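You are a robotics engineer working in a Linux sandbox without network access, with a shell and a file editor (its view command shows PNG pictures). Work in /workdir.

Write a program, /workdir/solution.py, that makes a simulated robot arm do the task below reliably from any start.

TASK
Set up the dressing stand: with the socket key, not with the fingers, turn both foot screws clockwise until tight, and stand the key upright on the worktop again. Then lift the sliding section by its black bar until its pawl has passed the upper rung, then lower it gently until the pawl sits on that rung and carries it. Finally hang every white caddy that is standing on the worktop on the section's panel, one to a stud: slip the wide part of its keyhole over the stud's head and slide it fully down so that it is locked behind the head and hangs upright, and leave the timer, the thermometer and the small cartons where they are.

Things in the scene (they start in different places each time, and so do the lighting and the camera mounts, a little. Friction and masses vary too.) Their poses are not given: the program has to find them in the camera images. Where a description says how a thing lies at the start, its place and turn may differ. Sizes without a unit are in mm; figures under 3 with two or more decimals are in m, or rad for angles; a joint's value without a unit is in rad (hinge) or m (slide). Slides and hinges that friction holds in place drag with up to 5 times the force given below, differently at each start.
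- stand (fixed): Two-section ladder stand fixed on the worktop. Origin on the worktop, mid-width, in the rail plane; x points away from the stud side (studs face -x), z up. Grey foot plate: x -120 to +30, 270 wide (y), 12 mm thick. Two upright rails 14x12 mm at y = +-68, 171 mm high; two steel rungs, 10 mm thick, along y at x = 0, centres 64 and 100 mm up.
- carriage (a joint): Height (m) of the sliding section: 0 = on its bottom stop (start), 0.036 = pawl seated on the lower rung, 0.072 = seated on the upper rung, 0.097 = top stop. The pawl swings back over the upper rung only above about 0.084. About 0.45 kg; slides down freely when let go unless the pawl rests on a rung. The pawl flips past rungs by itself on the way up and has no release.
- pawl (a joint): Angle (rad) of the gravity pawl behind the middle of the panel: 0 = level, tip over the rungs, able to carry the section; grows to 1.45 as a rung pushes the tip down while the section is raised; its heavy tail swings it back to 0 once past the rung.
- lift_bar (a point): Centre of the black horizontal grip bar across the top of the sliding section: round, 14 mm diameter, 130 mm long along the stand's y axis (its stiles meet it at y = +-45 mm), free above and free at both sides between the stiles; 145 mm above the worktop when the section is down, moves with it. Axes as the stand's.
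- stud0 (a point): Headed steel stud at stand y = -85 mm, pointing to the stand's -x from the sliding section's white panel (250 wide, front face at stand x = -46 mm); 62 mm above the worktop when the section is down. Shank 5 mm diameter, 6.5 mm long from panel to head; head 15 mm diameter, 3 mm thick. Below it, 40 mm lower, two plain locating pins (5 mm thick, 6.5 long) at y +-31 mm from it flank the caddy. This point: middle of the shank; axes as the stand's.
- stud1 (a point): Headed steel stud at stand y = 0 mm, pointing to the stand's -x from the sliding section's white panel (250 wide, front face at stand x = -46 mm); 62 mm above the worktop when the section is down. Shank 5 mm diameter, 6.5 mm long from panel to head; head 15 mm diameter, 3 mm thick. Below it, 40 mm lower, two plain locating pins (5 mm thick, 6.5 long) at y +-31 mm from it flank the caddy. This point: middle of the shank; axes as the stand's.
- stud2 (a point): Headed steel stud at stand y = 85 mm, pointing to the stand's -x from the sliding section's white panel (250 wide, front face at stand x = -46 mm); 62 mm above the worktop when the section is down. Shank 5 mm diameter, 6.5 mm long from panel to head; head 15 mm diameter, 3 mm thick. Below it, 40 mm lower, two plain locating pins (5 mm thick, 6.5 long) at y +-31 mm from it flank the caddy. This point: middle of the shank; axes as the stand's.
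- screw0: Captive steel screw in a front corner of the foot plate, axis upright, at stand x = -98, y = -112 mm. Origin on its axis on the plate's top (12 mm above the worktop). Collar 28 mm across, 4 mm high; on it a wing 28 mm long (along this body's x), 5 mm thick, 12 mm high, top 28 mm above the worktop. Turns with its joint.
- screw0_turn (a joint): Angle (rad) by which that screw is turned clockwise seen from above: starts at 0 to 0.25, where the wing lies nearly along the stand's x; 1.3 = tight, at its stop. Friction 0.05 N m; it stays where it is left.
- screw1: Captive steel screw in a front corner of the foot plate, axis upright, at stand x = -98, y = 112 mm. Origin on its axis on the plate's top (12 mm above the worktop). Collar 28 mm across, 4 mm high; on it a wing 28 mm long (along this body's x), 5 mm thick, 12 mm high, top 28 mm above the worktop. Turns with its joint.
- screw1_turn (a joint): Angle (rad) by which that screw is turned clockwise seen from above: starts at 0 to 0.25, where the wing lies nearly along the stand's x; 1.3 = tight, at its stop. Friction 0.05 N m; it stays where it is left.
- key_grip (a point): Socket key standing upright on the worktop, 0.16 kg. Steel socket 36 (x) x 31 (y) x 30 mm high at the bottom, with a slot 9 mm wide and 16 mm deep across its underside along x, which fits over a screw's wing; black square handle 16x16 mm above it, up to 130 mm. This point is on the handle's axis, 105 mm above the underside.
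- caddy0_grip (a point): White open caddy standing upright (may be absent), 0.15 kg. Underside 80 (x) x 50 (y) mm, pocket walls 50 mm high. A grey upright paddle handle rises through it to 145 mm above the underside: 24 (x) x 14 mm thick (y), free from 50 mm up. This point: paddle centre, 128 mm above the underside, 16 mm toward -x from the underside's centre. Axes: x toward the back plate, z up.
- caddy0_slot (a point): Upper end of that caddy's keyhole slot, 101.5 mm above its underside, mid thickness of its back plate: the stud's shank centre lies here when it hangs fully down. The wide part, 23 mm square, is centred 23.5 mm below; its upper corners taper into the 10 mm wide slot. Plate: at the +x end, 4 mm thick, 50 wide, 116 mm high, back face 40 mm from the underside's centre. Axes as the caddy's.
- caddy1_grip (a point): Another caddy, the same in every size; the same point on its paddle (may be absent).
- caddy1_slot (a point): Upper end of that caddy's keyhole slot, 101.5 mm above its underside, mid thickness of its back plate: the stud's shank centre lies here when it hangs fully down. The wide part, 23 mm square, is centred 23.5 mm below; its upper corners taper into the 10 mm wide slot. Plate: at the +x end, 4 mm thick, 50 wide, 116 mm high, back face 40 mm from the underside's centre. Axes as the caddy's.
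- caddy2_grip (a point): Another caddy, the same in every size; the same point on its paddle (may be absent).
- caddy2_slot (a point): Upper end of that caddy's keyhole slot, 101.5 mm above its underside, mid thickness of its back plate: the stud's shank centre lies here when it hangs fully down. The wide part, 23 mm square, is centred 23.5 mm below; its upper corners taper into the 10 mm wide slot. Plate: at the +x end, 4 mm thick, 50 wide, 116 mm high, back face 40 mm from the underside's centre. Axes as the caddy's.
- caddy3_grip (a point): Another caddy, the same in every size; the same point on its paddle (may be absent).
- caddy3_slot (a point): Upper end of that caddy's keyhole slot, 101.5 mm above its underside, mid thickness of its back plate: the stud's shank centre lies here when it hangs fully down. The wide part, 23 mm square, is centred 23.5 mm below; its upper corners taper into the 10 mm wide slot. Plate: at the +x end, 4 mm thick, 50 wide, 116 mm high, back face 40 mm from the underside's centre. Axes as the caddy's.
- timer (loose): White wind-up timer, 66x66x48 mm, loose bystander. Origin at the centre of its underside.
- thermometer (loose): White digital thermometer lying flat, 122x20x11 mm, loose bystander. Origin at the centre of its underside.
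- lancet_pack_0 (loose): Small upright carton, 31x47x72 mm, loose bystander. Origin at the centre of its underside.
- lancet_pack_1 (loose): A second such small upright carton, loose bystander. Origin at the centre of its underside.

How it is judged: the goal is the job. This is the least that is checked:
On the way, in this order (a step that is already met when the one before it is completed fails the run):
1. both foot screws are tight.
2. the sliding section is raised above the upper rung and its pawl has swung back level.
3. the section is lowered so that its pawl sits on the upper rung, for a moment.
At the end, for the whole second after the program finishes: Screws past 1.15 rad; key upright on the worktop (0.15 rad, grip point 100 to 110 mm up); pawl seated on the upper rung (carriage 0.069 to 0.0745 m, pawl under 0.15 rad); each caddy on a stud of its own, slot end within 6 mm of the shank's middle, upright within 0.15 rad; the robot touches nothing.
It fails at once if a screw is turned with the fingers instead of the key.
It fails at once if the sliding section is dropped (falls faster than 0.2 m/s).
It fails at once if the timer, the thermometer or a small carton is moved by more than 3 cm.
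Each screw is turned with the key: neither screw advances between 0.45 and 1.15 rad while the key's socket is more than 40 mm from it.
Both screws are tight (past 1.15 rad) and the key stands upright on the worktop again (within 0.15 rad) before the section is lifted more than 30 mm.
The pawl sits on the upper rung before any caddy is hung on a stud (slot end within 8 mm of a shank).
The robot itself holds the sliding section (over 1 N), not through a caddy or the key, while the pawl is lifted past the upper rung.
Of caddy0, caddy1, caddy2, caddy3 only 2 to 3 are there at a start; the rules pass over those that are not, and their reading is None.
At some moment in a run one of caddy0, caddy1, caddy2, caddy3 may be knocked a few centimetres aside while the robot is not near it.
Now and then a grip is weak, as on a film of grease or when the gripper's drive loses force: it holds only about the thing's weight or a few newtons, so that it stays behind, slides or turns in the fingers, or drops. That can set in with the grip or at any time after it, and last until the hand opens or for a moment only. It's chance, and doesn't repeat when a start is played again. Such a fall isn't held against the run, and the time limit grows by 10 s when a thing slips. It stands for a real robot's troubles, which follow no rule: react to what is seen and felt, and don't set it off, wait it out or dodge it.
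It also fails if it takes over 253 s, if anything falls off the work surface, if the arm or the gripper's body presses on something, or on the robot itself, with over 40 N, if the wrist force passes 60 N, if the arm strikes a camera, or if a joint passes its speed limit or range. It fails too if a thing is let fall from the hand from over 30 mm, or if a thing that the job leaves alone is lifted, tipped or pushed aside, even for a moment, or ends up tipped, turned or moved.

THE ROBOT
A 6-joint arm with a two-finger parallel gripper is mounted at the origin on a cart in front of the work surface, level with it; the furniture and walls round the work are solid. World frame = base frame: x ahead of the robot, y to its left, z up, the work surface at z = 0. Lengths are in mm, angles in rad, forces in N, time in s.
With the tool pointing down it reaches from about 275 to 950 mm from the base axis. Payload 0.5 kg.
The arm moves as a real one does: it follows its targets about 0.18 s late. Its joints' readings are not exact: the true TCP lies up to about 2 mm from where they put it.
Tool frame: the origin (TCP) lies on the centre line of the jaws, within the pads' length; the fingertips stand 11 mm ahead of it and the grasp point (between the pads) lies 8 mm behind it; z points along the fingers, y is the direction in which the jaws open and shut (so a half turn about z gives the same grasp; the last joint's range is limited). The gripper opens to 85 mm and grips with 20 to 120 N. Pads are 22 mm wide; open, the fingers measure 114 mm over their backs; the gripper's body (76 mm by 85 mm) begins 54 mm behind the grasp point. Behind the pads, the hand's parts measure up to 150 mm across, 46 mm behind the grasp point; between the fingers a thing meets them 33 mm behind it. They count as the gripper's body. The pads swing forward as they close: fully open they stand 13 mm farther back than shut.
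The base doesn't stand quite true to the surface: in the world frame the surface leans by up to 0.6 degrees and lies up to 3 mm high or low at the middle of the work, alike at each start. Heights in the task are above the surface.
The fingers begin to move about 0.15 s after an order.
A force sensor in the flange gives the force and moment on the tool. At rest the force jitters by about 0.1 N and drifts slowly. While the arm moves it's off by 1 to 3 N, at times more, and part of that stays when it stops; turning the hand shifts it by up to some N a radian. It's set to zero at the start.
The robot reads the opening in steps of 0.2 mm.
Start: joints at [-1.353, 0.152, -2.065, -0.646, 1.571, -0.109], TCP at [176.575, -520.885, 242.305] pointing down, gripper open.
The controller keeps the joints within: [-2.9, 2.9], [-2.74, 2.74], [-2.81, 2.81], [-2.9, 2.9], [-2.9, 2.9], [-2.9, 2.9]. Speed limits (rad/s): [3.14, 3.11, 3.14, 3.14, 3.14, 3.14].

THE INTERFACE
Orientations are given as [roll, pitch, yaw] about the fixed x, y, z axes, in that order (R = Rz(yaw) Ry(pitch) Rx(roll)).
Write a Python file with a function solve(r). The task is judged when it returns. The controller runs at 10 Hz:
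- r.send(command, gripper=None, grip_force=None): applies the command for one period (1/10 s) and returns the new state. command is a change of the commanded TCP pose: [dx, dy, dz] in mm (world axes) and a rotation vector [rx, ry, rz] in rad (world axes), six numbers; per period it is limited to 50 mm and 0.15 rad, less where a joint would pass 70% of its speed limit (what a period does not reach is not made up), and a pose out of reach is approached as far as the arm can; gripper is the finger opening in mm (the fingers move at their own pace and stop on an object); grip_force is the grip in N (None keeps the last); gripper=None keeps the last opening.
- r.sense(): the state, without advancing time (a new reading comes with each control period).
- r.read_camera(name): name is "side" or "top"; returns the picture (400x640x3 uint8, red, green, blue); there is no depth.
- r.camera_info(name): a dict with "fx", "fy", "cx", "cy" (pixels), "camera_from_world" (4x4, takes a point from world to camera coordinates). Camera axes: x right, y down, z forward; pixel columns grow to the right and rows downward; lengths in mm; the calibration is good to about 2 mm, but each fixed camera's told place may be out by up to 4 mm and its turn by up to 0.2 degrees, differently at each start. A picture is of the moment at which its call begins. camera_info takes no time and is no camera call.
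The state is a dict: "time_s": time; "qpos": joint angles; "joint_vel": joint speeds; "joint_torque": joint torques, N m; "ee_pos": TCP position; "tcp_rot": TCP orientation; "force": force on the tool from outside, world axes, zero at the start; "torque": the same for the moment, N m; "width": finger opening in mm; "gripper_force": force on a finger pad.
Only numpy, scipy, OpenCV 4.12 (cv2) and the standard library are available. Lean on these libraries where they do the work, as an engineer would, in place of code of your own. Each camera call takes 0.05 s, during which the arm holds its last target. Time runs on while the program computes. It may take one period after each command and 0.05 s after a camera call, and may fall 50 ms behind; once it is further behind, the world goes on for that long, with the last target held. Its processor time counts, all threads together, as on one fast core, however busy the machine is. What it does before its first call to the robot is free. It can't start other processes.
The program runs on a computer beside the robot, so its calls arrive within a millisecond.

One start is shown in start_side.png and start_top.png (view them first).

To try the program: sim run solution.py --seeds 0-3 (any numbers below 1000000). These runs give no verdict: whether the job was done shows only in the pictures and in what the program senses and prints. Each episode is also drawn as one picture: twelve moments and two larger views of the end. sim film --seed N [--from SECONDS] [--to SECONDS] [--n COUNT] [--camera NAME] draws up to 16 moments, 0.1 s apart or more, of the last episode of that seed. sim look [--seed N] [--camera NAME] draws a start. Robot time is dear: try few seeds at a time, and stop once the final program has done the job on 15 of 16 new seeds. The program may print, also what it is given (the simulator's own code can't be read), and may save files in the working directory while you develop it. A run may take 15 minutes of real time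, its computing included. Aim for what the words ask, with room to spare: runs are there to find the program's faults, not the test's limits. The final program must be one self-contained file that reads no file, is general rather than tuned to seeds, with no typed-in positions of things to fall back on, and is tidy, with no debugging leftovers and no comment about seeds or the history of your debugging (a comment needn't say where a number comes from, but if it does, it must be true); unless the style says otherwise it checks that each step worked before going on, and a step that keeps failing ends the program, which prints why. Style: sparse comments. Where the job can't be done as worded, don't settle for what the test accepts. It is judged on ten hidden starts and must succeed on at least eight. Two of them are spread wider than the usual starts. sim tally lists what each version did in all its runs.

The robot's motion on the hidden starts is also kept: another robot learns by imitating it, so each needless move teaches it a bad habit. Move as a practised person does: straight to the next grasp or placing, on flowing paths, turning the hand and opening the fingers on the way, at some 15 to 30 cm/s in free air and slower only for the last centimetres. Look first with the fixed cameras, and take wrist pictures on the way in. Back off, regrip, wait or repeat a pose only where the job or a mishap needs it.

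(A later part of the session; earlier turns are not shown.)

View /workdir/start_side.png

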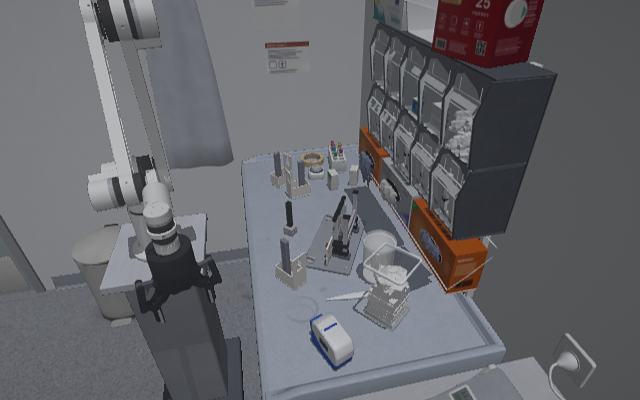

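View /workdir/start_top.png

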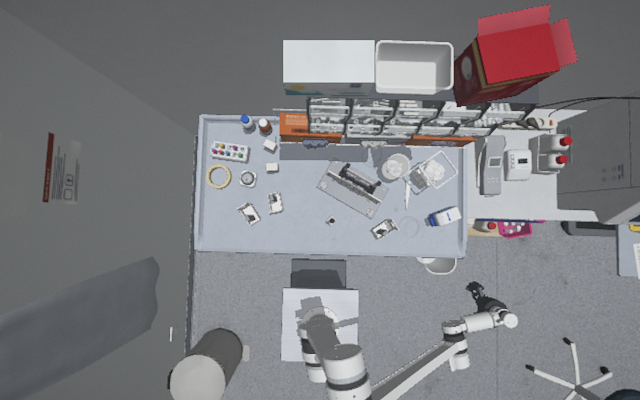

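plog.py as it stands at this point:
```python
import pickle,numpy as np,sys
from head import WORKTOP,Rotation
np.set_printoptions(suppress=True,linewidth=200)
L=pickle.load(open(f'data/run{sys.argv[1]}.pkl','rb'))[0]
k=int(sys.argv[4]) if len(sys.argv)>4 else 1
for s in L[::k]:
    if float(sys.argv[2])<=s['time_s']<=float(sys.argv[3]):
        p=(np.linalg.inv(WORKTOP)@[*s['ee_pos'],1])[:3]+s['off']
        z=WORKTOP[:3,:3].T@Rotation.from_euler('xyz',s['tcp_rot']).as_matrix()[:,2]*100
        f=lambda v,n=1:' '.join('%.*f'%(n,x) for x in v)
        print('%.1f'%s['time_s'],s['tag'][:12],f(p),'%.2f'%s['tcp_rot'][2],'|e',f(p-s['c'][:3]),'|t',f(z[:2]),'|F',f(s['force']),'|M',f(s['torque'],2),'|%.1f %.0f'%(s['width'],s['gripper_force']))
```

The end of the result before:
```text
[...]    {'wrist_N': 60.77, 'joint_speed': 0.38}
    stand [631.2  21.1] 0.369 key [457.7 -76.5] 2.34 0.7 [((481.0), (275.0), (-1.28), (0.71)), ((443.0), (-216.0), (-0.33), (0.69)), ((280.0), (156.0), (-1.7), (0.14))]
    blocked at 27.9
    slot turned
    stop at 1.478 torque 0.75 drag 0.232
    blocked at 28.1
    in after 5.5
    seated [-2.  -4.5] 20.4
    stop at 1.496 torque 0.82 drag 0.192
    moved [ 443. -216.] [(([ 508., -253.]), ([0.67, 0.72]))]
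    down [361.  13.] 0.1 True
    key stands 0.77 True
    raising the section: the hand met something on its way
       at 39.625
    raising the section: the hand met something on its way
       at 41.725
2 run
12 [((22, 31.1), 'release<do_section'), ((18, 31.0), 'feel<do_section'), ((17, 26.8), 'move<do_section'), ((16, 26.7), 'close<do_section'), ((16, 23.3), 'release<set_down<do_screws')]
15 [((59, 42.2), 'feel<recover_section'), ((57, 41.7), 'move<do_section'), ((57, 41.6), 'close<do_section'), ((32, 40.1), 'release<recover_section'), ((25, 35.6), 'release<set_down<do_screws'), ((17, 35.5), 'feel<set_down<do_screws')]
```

```bash
cd /workdir; python3 plog.py 15 36.6 42.4; python3 plog.py 12 25.6 27;echo; python3 plog.py 12 32.5 36.5 2; cat vw.py
```

```bash
cd /workdir; python3 vw.py 12 33 40 376 227; grep -A40 "seed 12" last.log | cut -c1-150 | tail -22
```

View /workdir/z1.png

```text
36.7 move<do_scre 374.7 11.4 160.0 0.68 |e -29.4 -0.8 -9.0 |t 0.1 0.0 |F -3.7 -1.8 0.5 |M 0.03 -0.03 0.06 |34.0 0
36.8 move<do_scre 390.5 10.4 167.5 0.77 |e -35.1 -1.4 -3.5 |t 0.6 -0.1 |F -3.5 -1.5 1.1 |M 0.03 -0.05 0.07 |34.0 0
36.9 move<do_scre 409.5 9.7 171.2 0.87 |e -37.6 -1.7 -1.8 |t 0.5 -0.1 |F -2.6 -2.3 0.8 |M 0.04 -0.05 0.07 |34.0 0
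37.0 move<do_scre 430.1 9.1 173.2 0.99 |e -38.7 -1.8 -1.8 |t 0.3 -0.0 |F -3.3 -3.7 0.2 |M 0.04 -0.06 0.08 |34.0 0
37.1 move<do_scre 451.3 8.5 175.2 1.11 |e -39.0 -2.0 -1.8 |t 0.2 -0.0 |F -1.6 -0.8 2.0 |M 0.05 -0.07 0.09 |34.0 0
37.2 move<do_scre 472.8 7.9 177.3 1.23 |e -39.1 -2.1 -1.7 |t 0.2 -0.0 |F -2.2 -2.0 0.0 |M 0.06 -0.07 0.09 |34.0 0
37.3 move<do_scre 494.3 7.4 179.4 1.36 |e -39.1 -2.3 -1.6 |t 0.2 -0.0 |F -2.3 -2.5 -1.7 |M 0.05 -0.06 0.08 |34.0 0
37.4 move<do_scre 515.9 6.8 181.5 1.48 |e -39.1 -2.4 -1.5 |t 0.2 -0.0 |F -2.3 -3.9 -0.5 |M 0.07 -0.06 0.09 |34.0 0
37.5 move<do_sect 544.9 6.0 184.2 1.64 |e -29.3 -2.8 0.4 |t 0.3 -0.0 |F -1.1 -2.4 -0.7 |M 0.06 -0.06 0.09 |34.0 0
37.6 move<do_sect 559.9 5.7 185.2 1.73 |e -28.7 -2.9 2.8 |t 0.2 -0.0 |F -1.3 -2.7 1.2 |M 0.07 -0.03 0.10 |34.0 0
37.7 move<do_sect 575.5 5.2 185.3 1.81 |e -20.2 -3.2 8.0 |t 0.4 -0.0 |F -0.3 -2.3 0.9 |M 0.06 -0.07 0.10 |34.0 0
37.8 move<do_sect 586.9 4.9 182.5 1.88 |e -11.2 -3.5 12.5 |t 0.4 -0.0 |F -1.5 -3.1 1.1 |M 0.07 -0.08 0.09 |34.0 0
37.9 move<do_sect 592.1 4.9 176.2 1.91 |e -6.0 -3.5 14.7 |t -0.1 0.0 |F -0.4 -2.9 1.1 |M 0.07 -0.04 0.10 |34.0 0
38.0 move<do_sect 595.2 5.6 168.5 1.93 |e -3.0 -2.8 15.5 |t 0.0 -0.0 |F -1.4 -3.4 -0.2 |M 0.07 -0.03 0.09 |34.0 0
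38.1 close<do_sec 597.4 6.5 160.4 1.93 |e -0.7 -1.8 14.9 |t 0.1 -0.0 |F -1.8 -2.7 0.7 |M 0.08 -0.01 0.10 |34.0 0
38.2 close<do_sec 599.6 7.2 153.2 1.94 |e 1.5 -1.1 13.4 |t 0.4 -0.0 |F -0.8 -3.5 1.7 |M 0.07 -0.04 0.09 |30.3 0
38.3 close<do_sec 599.7 7.7 146.0 1.94 |e 1.6 -0.6 9.0 |t 0.3 -0.0 |F -1.4 -3.4 1.1 |M 0.07 -0.03 0.09 |26.2 0
38.4 close<do_sec 598.7 8.1 140.3 1.94 |e 0.6 -0.2 4.3 |t 0.1 -0.0 |F -1.8 -3.3 0.0 |M 0.07 -0.02 0.10 |23.1 0
38.5 close<do_sec 598.4 8.2 137.6 1.94 |e 0.3 -0.1 1.6 |t 0.0 -0.0 |F -1.4 -2.4 0.5 |M 0.07 -0.03 0.09 |20.6 0
38.6 close<do_sec 598.4 8.3 136.9 1.94 |e 0.3 -0.0 0.9 |t 0.1 -0.0 |F -1.5 -2.6 0.9 |M 0.07 -0.02 0.09 |18.6 0
38.7 close<do_sec 598.0 8.0 136.5 1.94 |e -0.1 -0.3 0.5 |t 0.0 -0.1 |F -9.9 -4.3 8.6 |M -0.24 1.46 0.12 |17.1 4
38.8 close<do_sec 597.5 7.8 136.1 1.94 |e -0.6 -0.6 0.1 |t -0.1 -0.3 |F -17.4 -5.3 17.3 |M -0.41 2.87 0.10 |15.6 8
38.9 close<do_sec 597.0 7.5 135.8 1.94 |e -1.1 -0.9 -0.2 |t -0.2 -0.4 |F -26.0 -6.4 26.4 |M -0.59 4.44 0.10 |14.3 12
39.0 close<do_sec 596.7 7.3 135.7 1.94 |e -1.4 -1.0 -0.3 |t -0.3 -0.5 |F -30.1 -6.6 31.5 |M -0.62 5.27 0.11 |13.4 22
39.1 close<do_sec 596.7 7.3 135.7 1.94 |e -1.4 -1.0 -0.3 |t -0.3 -0.5 |F -30.3 -6.6 31.8 |M -0.66 5.25 0.12 |13.4 22
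39.2 move<do_sect 596.7 7.3 135.7 1.94 |e -1.4 -1.0 -0.6 |t -0.3 -0.5 |F -30.1 -6.6 31.8 |M -0.65 5.24 0.12 |13.4 22
39.3 move<do_sect 596.7 7.3 135.7 1.94 |e -1.4 -1.0 -1.4 |t -0.3 -0.5 |F -30.1 -6.5 31.8 |M -0.66 5.25 0.13 |13.4 22
39.4 move<do_sect 596.7 7.3 135.7 1.94 |e -1.4 -1.0 -3.0 |t -0.3 -0.5 |F -29.7 -6.6 30.6 |M -0.67 5.14 0.11 |13.4 22
39.5 move<do_sect 596.6 7.3 135.8 1.94 |e -1.6 -1.0 -5.1 |t -0.3 -0.5 |F -17.3 -7.4 17.1 |M -0.77 2.96 0.11 |13.4 21
39.6 move<do_sect 596.3 7.3 136.1 1.94 |e -1.8 -1.0 -7.8 |t -0.4 -0.5 |F 0.7 -8.3 0.1 |M -1.00 -0.16 0.11 |12.1 71
39.7 feel<recover 596.3 7.3 136.5 1.94 |e -0.1 0.0 0.7 |t -0.5 -0.5 |F 6.1 -9.1 -3.8 |M -1.07 -1.17 0.10 |12.1 71
39.8 feel<recover 596.3 7.3 136.5 1.94 |e -0.0 0.0 1.4 |t -0.4 -0.5 |F 1.6 -8.7 -4.3 |M -1.03 -0.34 0.09 |12.1 71
39.9 feel<recover 596.4 7.3 136.2 1.94 |e 0.0 -0.0 2.3 |t -0.2 -0.5 |F 1.0 -8.6 -3.7 |M -1.01 -0.25 0.08 |12.1 71
40.0 feel<recover 596.5 7.3 136.0 1.94 |e 0.2 -0.0 3.7 |t 0.1 -0.5 |F -12.9 -7.8 13.8 |M -0.87 2.25 0.09 |12.1 73
40.1 release<reco 596.6 7.3 135.9 1.94 |e 0.3 -0.0 -0.2 |t 0.3 -0.6 |F -19.8 -7.6 23.6 |M -0.81 3.54 0.09 |12.1 74
40.2 settle<relea 596.6 8.1 135.7 1.94 |e 0.3 0.8 -0.4 |t 0.3 -0.2 |F -2.3 -0.7 0.2 |M 0.19 0.04 0.09 |17.9 0
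40.3 settle<relea 596.6 8.2 135.7 1.94 |e 0.3 0.8 -0.4 |t 0.3 -0.2 |F -1.2 -3.1 0.0 |M 0.07 -0.03 0.09 |32.7 0
40.5 move<do_sect 596.0 8.4 135.2 1.94 |e -0.5 1.0 -0.8 |t -0.0 -0.1 |F -1.4 -2.9 0.4 |M 0.07 -0.03 0.09 |37.9 0
40.6 close<do_sec 595.8 8.5 135.1 1.94 |e -1.1 0.8 -1.0 |t -0.1 -0.0 |F -1.4 -3.1 0.1 |M 0.08 -0.03 0.10 |37.9 0
40.7 close<do_sec 595.7 8.5 135.0 1.94 |e -1.8 0.5 -1.0 |t -0.2 -0.0 |F -1.1 -2.6 0.4 |M 0.07 -0.02 0.10 |32.2 0
40.8 close<do_sec 595.6 8.5 134.9 1.94 |e -2.4 0.3 -1.1 |t -0.3 0.0 |F -1.3 -3.1 0.6 |M 0.07 -0.02 0.09 |26.2 0
40.9 close<do_sec 596.1 8.5 135.3 1.94 |e -2.0 0.2 -0.7 |t -0.2 0.0 |F -0.7 -2.7 0.8 |M 0.07 -0.02 0.09 |23.1 0
41.0 close<do_sec 597.3 8.4 136.2 1.94 |e -0.8 0.1 0.2 |t 0.0 -0.0 |F -1.2 -3.1 0.0 |M 0.07 -0.03 0.09 |20.6 0
41.1 close<do_sec 597.8 8.4 136.3 1.94 |e -0.3 0.0 0.3 |t 0.0 -0.0 |F -1.1 -3.0 -0.1 |M 0.06 -0.03 0.09 |18.6 0
41.2 close<do_sec 597.8 8.3 136.0 1.94 |e -0.4 -0.0 -0.0 |t -0.0 -0.0 |F -3.9 -3.9 2.4 |M -0.10 0.49 0.10 |17.1 2
41.3 close<do_sec 597.3 8.1 135.8 1.94 |e -0.8 -0.2 -0.2 |t -0.2 -0.1 |F -17.1 -6.0 17.2 |M -0.49 2.91 0.12 |15.6 8
41.4 close<do_sec 596.9 7.8 135.6 1.94 |e -1.2 -0.5 -0.4 |t -0.4 -0.2 |F -31.4 -6.8 30.3 |M -0.62 5.43 0.11 |14.3 15
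41.5 close<do_sec 596.7 7.6 135.4 1.94 |e -1.4 -0.7 -0.6 |t -0.5 -0.3 |F -40.1 -6.3 40.2 |M -0.63 6.97 0.11 |13.4 21
41.6 close<do_sec 596.7 7.6 135.4 1.94 |e -1.5 -0.7 -0.6 |t -0.5 -0.3 |F -39.9 -6.3 40.4 |M -0.64 6.97 0.10 |13.4 21
41.7 move<do_sect 596.7 7.6 135.4 1.94 |e -1.5 -0.7 -0.9 |t -0.5 -0.3 |F -40.2 -6.4 40.4 |M -0.65 6.96 0.10 |13.4 21
41.8 feel<recover 596.7 7.6 135.4 1.94 |e 0.0 0.0 0.3 |t -0.5 -0.3 |F -40.0 -6.5 40.2 |M -0.64 6.96 0.11 |13.4 21
41.9 feel<recover 596.7 7.6 135.4 1.94 |e 0.0 -0.0 1.2 |t -0.5 -0.3 |F -40.2 -5.0 40.2 |M -0.37 6.98 0.11 |13.4 21
42.0 feel<recover 596.7 7.6 135.4 1.94 |e 0.0 -0.0 2.7 |t -0.5 -0.3 |F -40.3 -4.6 40.0 |M -0.30 7.04 0.10 |13.4 21
42.1 feel<recover 596.7 7.6 135.4 1.94 |e 0.0 -0.0 4.2 |t -0.3 -0.3 |F -41.4 -4.7 40.8 |M -0.30 7.16 0.10 |13.4 21
42.2 feel<recover 596.7 7.6 135.4 1.94 |e 0.1 -0.0 5.1 |t -0.1 -0.3 |F -42.3 -4.4 41.4 |M -0.29 7.34 0.10 |13.4 21
25.6 move<do_sect 561.7 56.4 166.9 -2.14 |e -1.9 1.5 13.9 |t -0.1 0.1 |F 0.1 1.2 0.8 |M -0.08 -0.03 0.01 |34.0 0
25.7 close<do_sec 564.4 55.7 160.1 -2.14 |e 0.9 0.7 14.6 |t 0.2 0.1 |F -0.4 1.6 0.4 |M -0.07 -0.04 0.01 |34.0 0
25.8 close<do_sec 565.7 55.3 152.8 -2.14 |e 2.1 0.4 13.0 |t 0.4 0.0 |F -0.5 1.2 0.7 |M -0.07 -0.03 0.02 |30.3 0
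25.9 close<do_sec 564.6 55.1 145.0 -2.14 |e 1.0 0.2 8.1 |t 0.1 0.0 |F -0.5 1.7 0.2 |M -0.07 -0.03 0.01 |26.2 0
26.0 close<do_sec 563.9 55.0 139.8 -2.14 |e 0.3 0.1 3.8 |t -0.0 0.0 |F -0.2 0.9 0.1 |M -0.08 -0.02 0.02 |23.1 0
26.1 close<do_sec 563.7 55.0 137.4 -2.14 |e 0.2 0.1 1.4 |t -0.0 0.0 |F 0.5 0.8 -0.0 |M -0.06 -0.02 0.02 |20.6 0
26.2 close<do_sec 563.8 54.9 136.7 -2.14 |e 0.3 0.0 0.7 |t 0.1 0.0 |F -0.0 0.8 0.6 |M -0.05 -0.01 0.01 |18.6 0
26.3 close<do_sec 563.9 54.9 136.6 -2.14 |e 0.3 0.0 0.6 |t 0.1 0.0 |F -0.2 0.8 0.7 |M -0.05 -0.02 0.01 |17.1 0
26.4 close<do_sec 563.8 54.9 136.5 -2.14 |e 0.2 0.0 0.5 |t 0.1 0.0 |F -0.0 0.6 0.0 |M -0.06 -0.01 0.02 |15.6 0
26.5 close<do_sec 563.4 55.1 136.2 -2.14 |e -0.1 0.2 0.2 |t 0.0 0.1 |F -8.0 4.7 9.7 |M 0.68 1.42 0.04 |14.1 4
26.6 close<do_sec 563.3 55.2 136.1 -2.14 |e -0.2 0.3 0.1 |t 0.0 0.1 |F -9.8 5.0 12.0 |M 0.69 1.73 0.05 |13.2 22
26.7 close<do_sec 563.3 55.2 136.1 -2.14 |e -0.2 0.3 0.1 |t -0.0 0.1 |F -10.0 4.9 11.9 |M 0.73 1.75 0.05 |13.2 22
26.8 move<do_sect 563.3 55.2 136.1 -2.14 |e -0.2 0.3 -0.2 |t 0.0 0.1 |F -9.9 5.1 12.2 |M 0.73 1.75 0.06 |13.2 22
26.9 move<do_sect 563.3 55.2 136.1 -2.14 |e -0.2 0.3 -1.0 |t 0.0 0.1 |F -10.1 4.7 12.3 |M 0.73 1.75 0.06 |13.2 22

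32.5 move<reach_d 476.0 135.8 234.3 -1.89 |e 29.5 -26.7 11.8 |t -0.2 -0.0 |F 0.2 0.1 -1.2 |M -0.02 0.00 0.01 |44.1 0
32.7 move<reach_d 441.0 167.9 220.7 -1.79 |e 29.5 -26.9 11.9 |t -0.2 -0.1 |F -0.8 1.2 0.1 |M -0.03 -0.01 0.01 |44.1 0
32.9 move<reach_d 407.2 199.0 206.8 -1.69 |e 23.0 -20.9 13.6 |t -0.2 -0.0 |F -1.3 0.6 -0.5 |M -0.01 0.00 -0.00 |44.1 0
33.2 move<reach_d 381.6 222.7 189.8 -1.61 |e 5.2 -4.5 17.0 |t 0.4 0.2 |F -0.1 0.7 0.0 |M -0.01 0.01 0.01 |44.1 0
33.4 move<reach_d 377.6 226.8 170.7 -1.60 |e 1.2 -0.3 20.1 |t 0.3 0.1 |F -1.0 0.6 -0.2 |M -0.03 -0.02 0.02 |44.1 0
33.6 close<grasp< 377.0 227.2 148.6 -1.60 |e 0.6 0.1 18.9 |t 0.2 0.1 |F -0.4 0.3 -0.1 |M -0.04 -0.02 0.02 |44.1 0
33.8 close<grasp< 376.6 227.0 129.0 -1.60 |e 0.2 -0.1 10.4 |t 0.0 0.0 |F 0.5 0.0 1.0 |M -0.03 -0.01 0.02 |44.1 0
34.1 close<grasp< 376.5 227.1 118.3 -1.60 |e 0.1 0.0 1.0 |t 0.0 0.0 |F -0.2 0.3 0.4 |M -0.03 -0.05 0.01 |23.2 0
34.3 close<grasp< 376.8 227.5 118.3 -1.60 |e 0.4 0.4 1.0 |t 0.2 0.2 |F -1.2 -0.3 4.4 |M -0.18 0.21 0.01 |13.2 79
34.5 move<lift<do 376.9 227.5 118.2 -1.60 |e 0.5 0.4 -3.7 |t 0.2 0.2 |F -1.3 -0.7 6.4 |M -0.26 0.33 0.04 |13.2 79
34.7 move<lift<do 373.2 226.0 120.6 -1.60 |e -3.2 -1.1 -17.6 |t -1.1 -0.4 |F -0.6 0.7 -1.6 |M -0.05 -0.01 0.01 |13.2 78
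34.9 move<lift<do 373.7 226.4 139.3 -1.60 |e -2.7 -0.7 -19.8 |t -0.6 -0.2 |F 0.1 0.1 -1.9 |M -0.05 -0.04 0.01 |13.2 78
35.1 feel<set_dow 375.4 227.2 157.3 -1.60 |e -1.0 0.1 -1.1 |t -0.0 0.1 |F -0.5 0.0 -1.4 |M -0.02 -0.01 -0.00 |13.2 78
35.3 feel<set_dow 375.4 227.2 157.5 -1.60 |e -1.0 0.1 1.5 |t -0.1 -0.0 |F -0.4 0.2 -1.5 |M -0.03 -0.01 -0.00 |13.2 78
35.5 feel<set_dow 376.6 227.6 157.0 -1.60 |e 0.2 0.5 4.2 |t 0.2 0.1 |F -0.3 0.2 -1.0 |M -0.05 -0.02 0.02 |13.2 78
35.7 feel<set_dow 377.8 228.1 153.8 -1.60 |e 1.4 1.0 4.1 |t 0.3 0.1 |F -0.8 0.3 -0.7 |M -0.06 -0.03 0.01 |13.2 78
35.9 feel<set_dow 377.6 228.0 150.3 -1.60 |e 1.2 0.9 3.6 |t 0.2 0.1 |F -0.6 0.3 -1.6 |M -0.05 -0.02 0.01 |13.2 78
36.1 feel<set_dow 376.6 227.5 146.7 -1.60 |e 0.2 0.4 1.6 |t 0.0 0.0 |F -0.3 0.1 -1.1 |M -0.07 -0.03 0.01 |13.2 78
36.3 feel<set_dow 376.4 227.4 145.3 -1.60 |e -0.0 0.3 0.3 |t 0.0 0.0 |F -0.4 0.7 -0.9 |M -0.07 -0.03 0.02 |13.2 78
import sys,pickle
from util import *
from t1 import tile
L,P,I=pickle.load(open(f'data/run{sys.argv[1]}.pkl','rb'));t0,t1=map(float,sys.argv[2:4]);c=list(map(float,sys.argv[4:6]));w=int(sys.argv[6]) if len(sys.argv)>6 else 110
ims=[]
for n,st,im,k in P:
    if t0<=st['time_s']<=t1:
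        a=crop(im,proj(I[n],[*c,60]),w,w,440/w,150/np.median(im[170:300,250:400]),cv2.INTER_CUBIC);cv2.putText(a,'%.1f'%st['time_s'],(5,25),0,0.8,(0,0,255),2);ims.append(a)
cv2.imwrite('z1.png',tile(ims[-12:],1800))
```

```text
    section at 72.0
    section [0.68 0.74 0.96]
    side 0.71 0.67
    width 13.2 79
    in hand 35.0 0.0 score 0.39 gain 0.104
    hanging a caddy: the caddy has shifted in the fingers
       at 34.8583
    down [376. 227.] -7.7 False
    let go 0.39
    side 0.56 0.67
    width 13.0 79
    in hand 35.0 0.0 score 0.39 gain 0.099
    hanging a caddy: the caddy has shifted in the fingers
       at 38.6083
    down [376. 227.] -7.7 False
    let go 0.4
    side 0.52 0.67
    width 13.0 79
--
seed 12 drawn, picture: /workdir/pics/film_74_12.png
seed 15 drawn, picture: /workdir/pics/film_74_15.png
2 run
```

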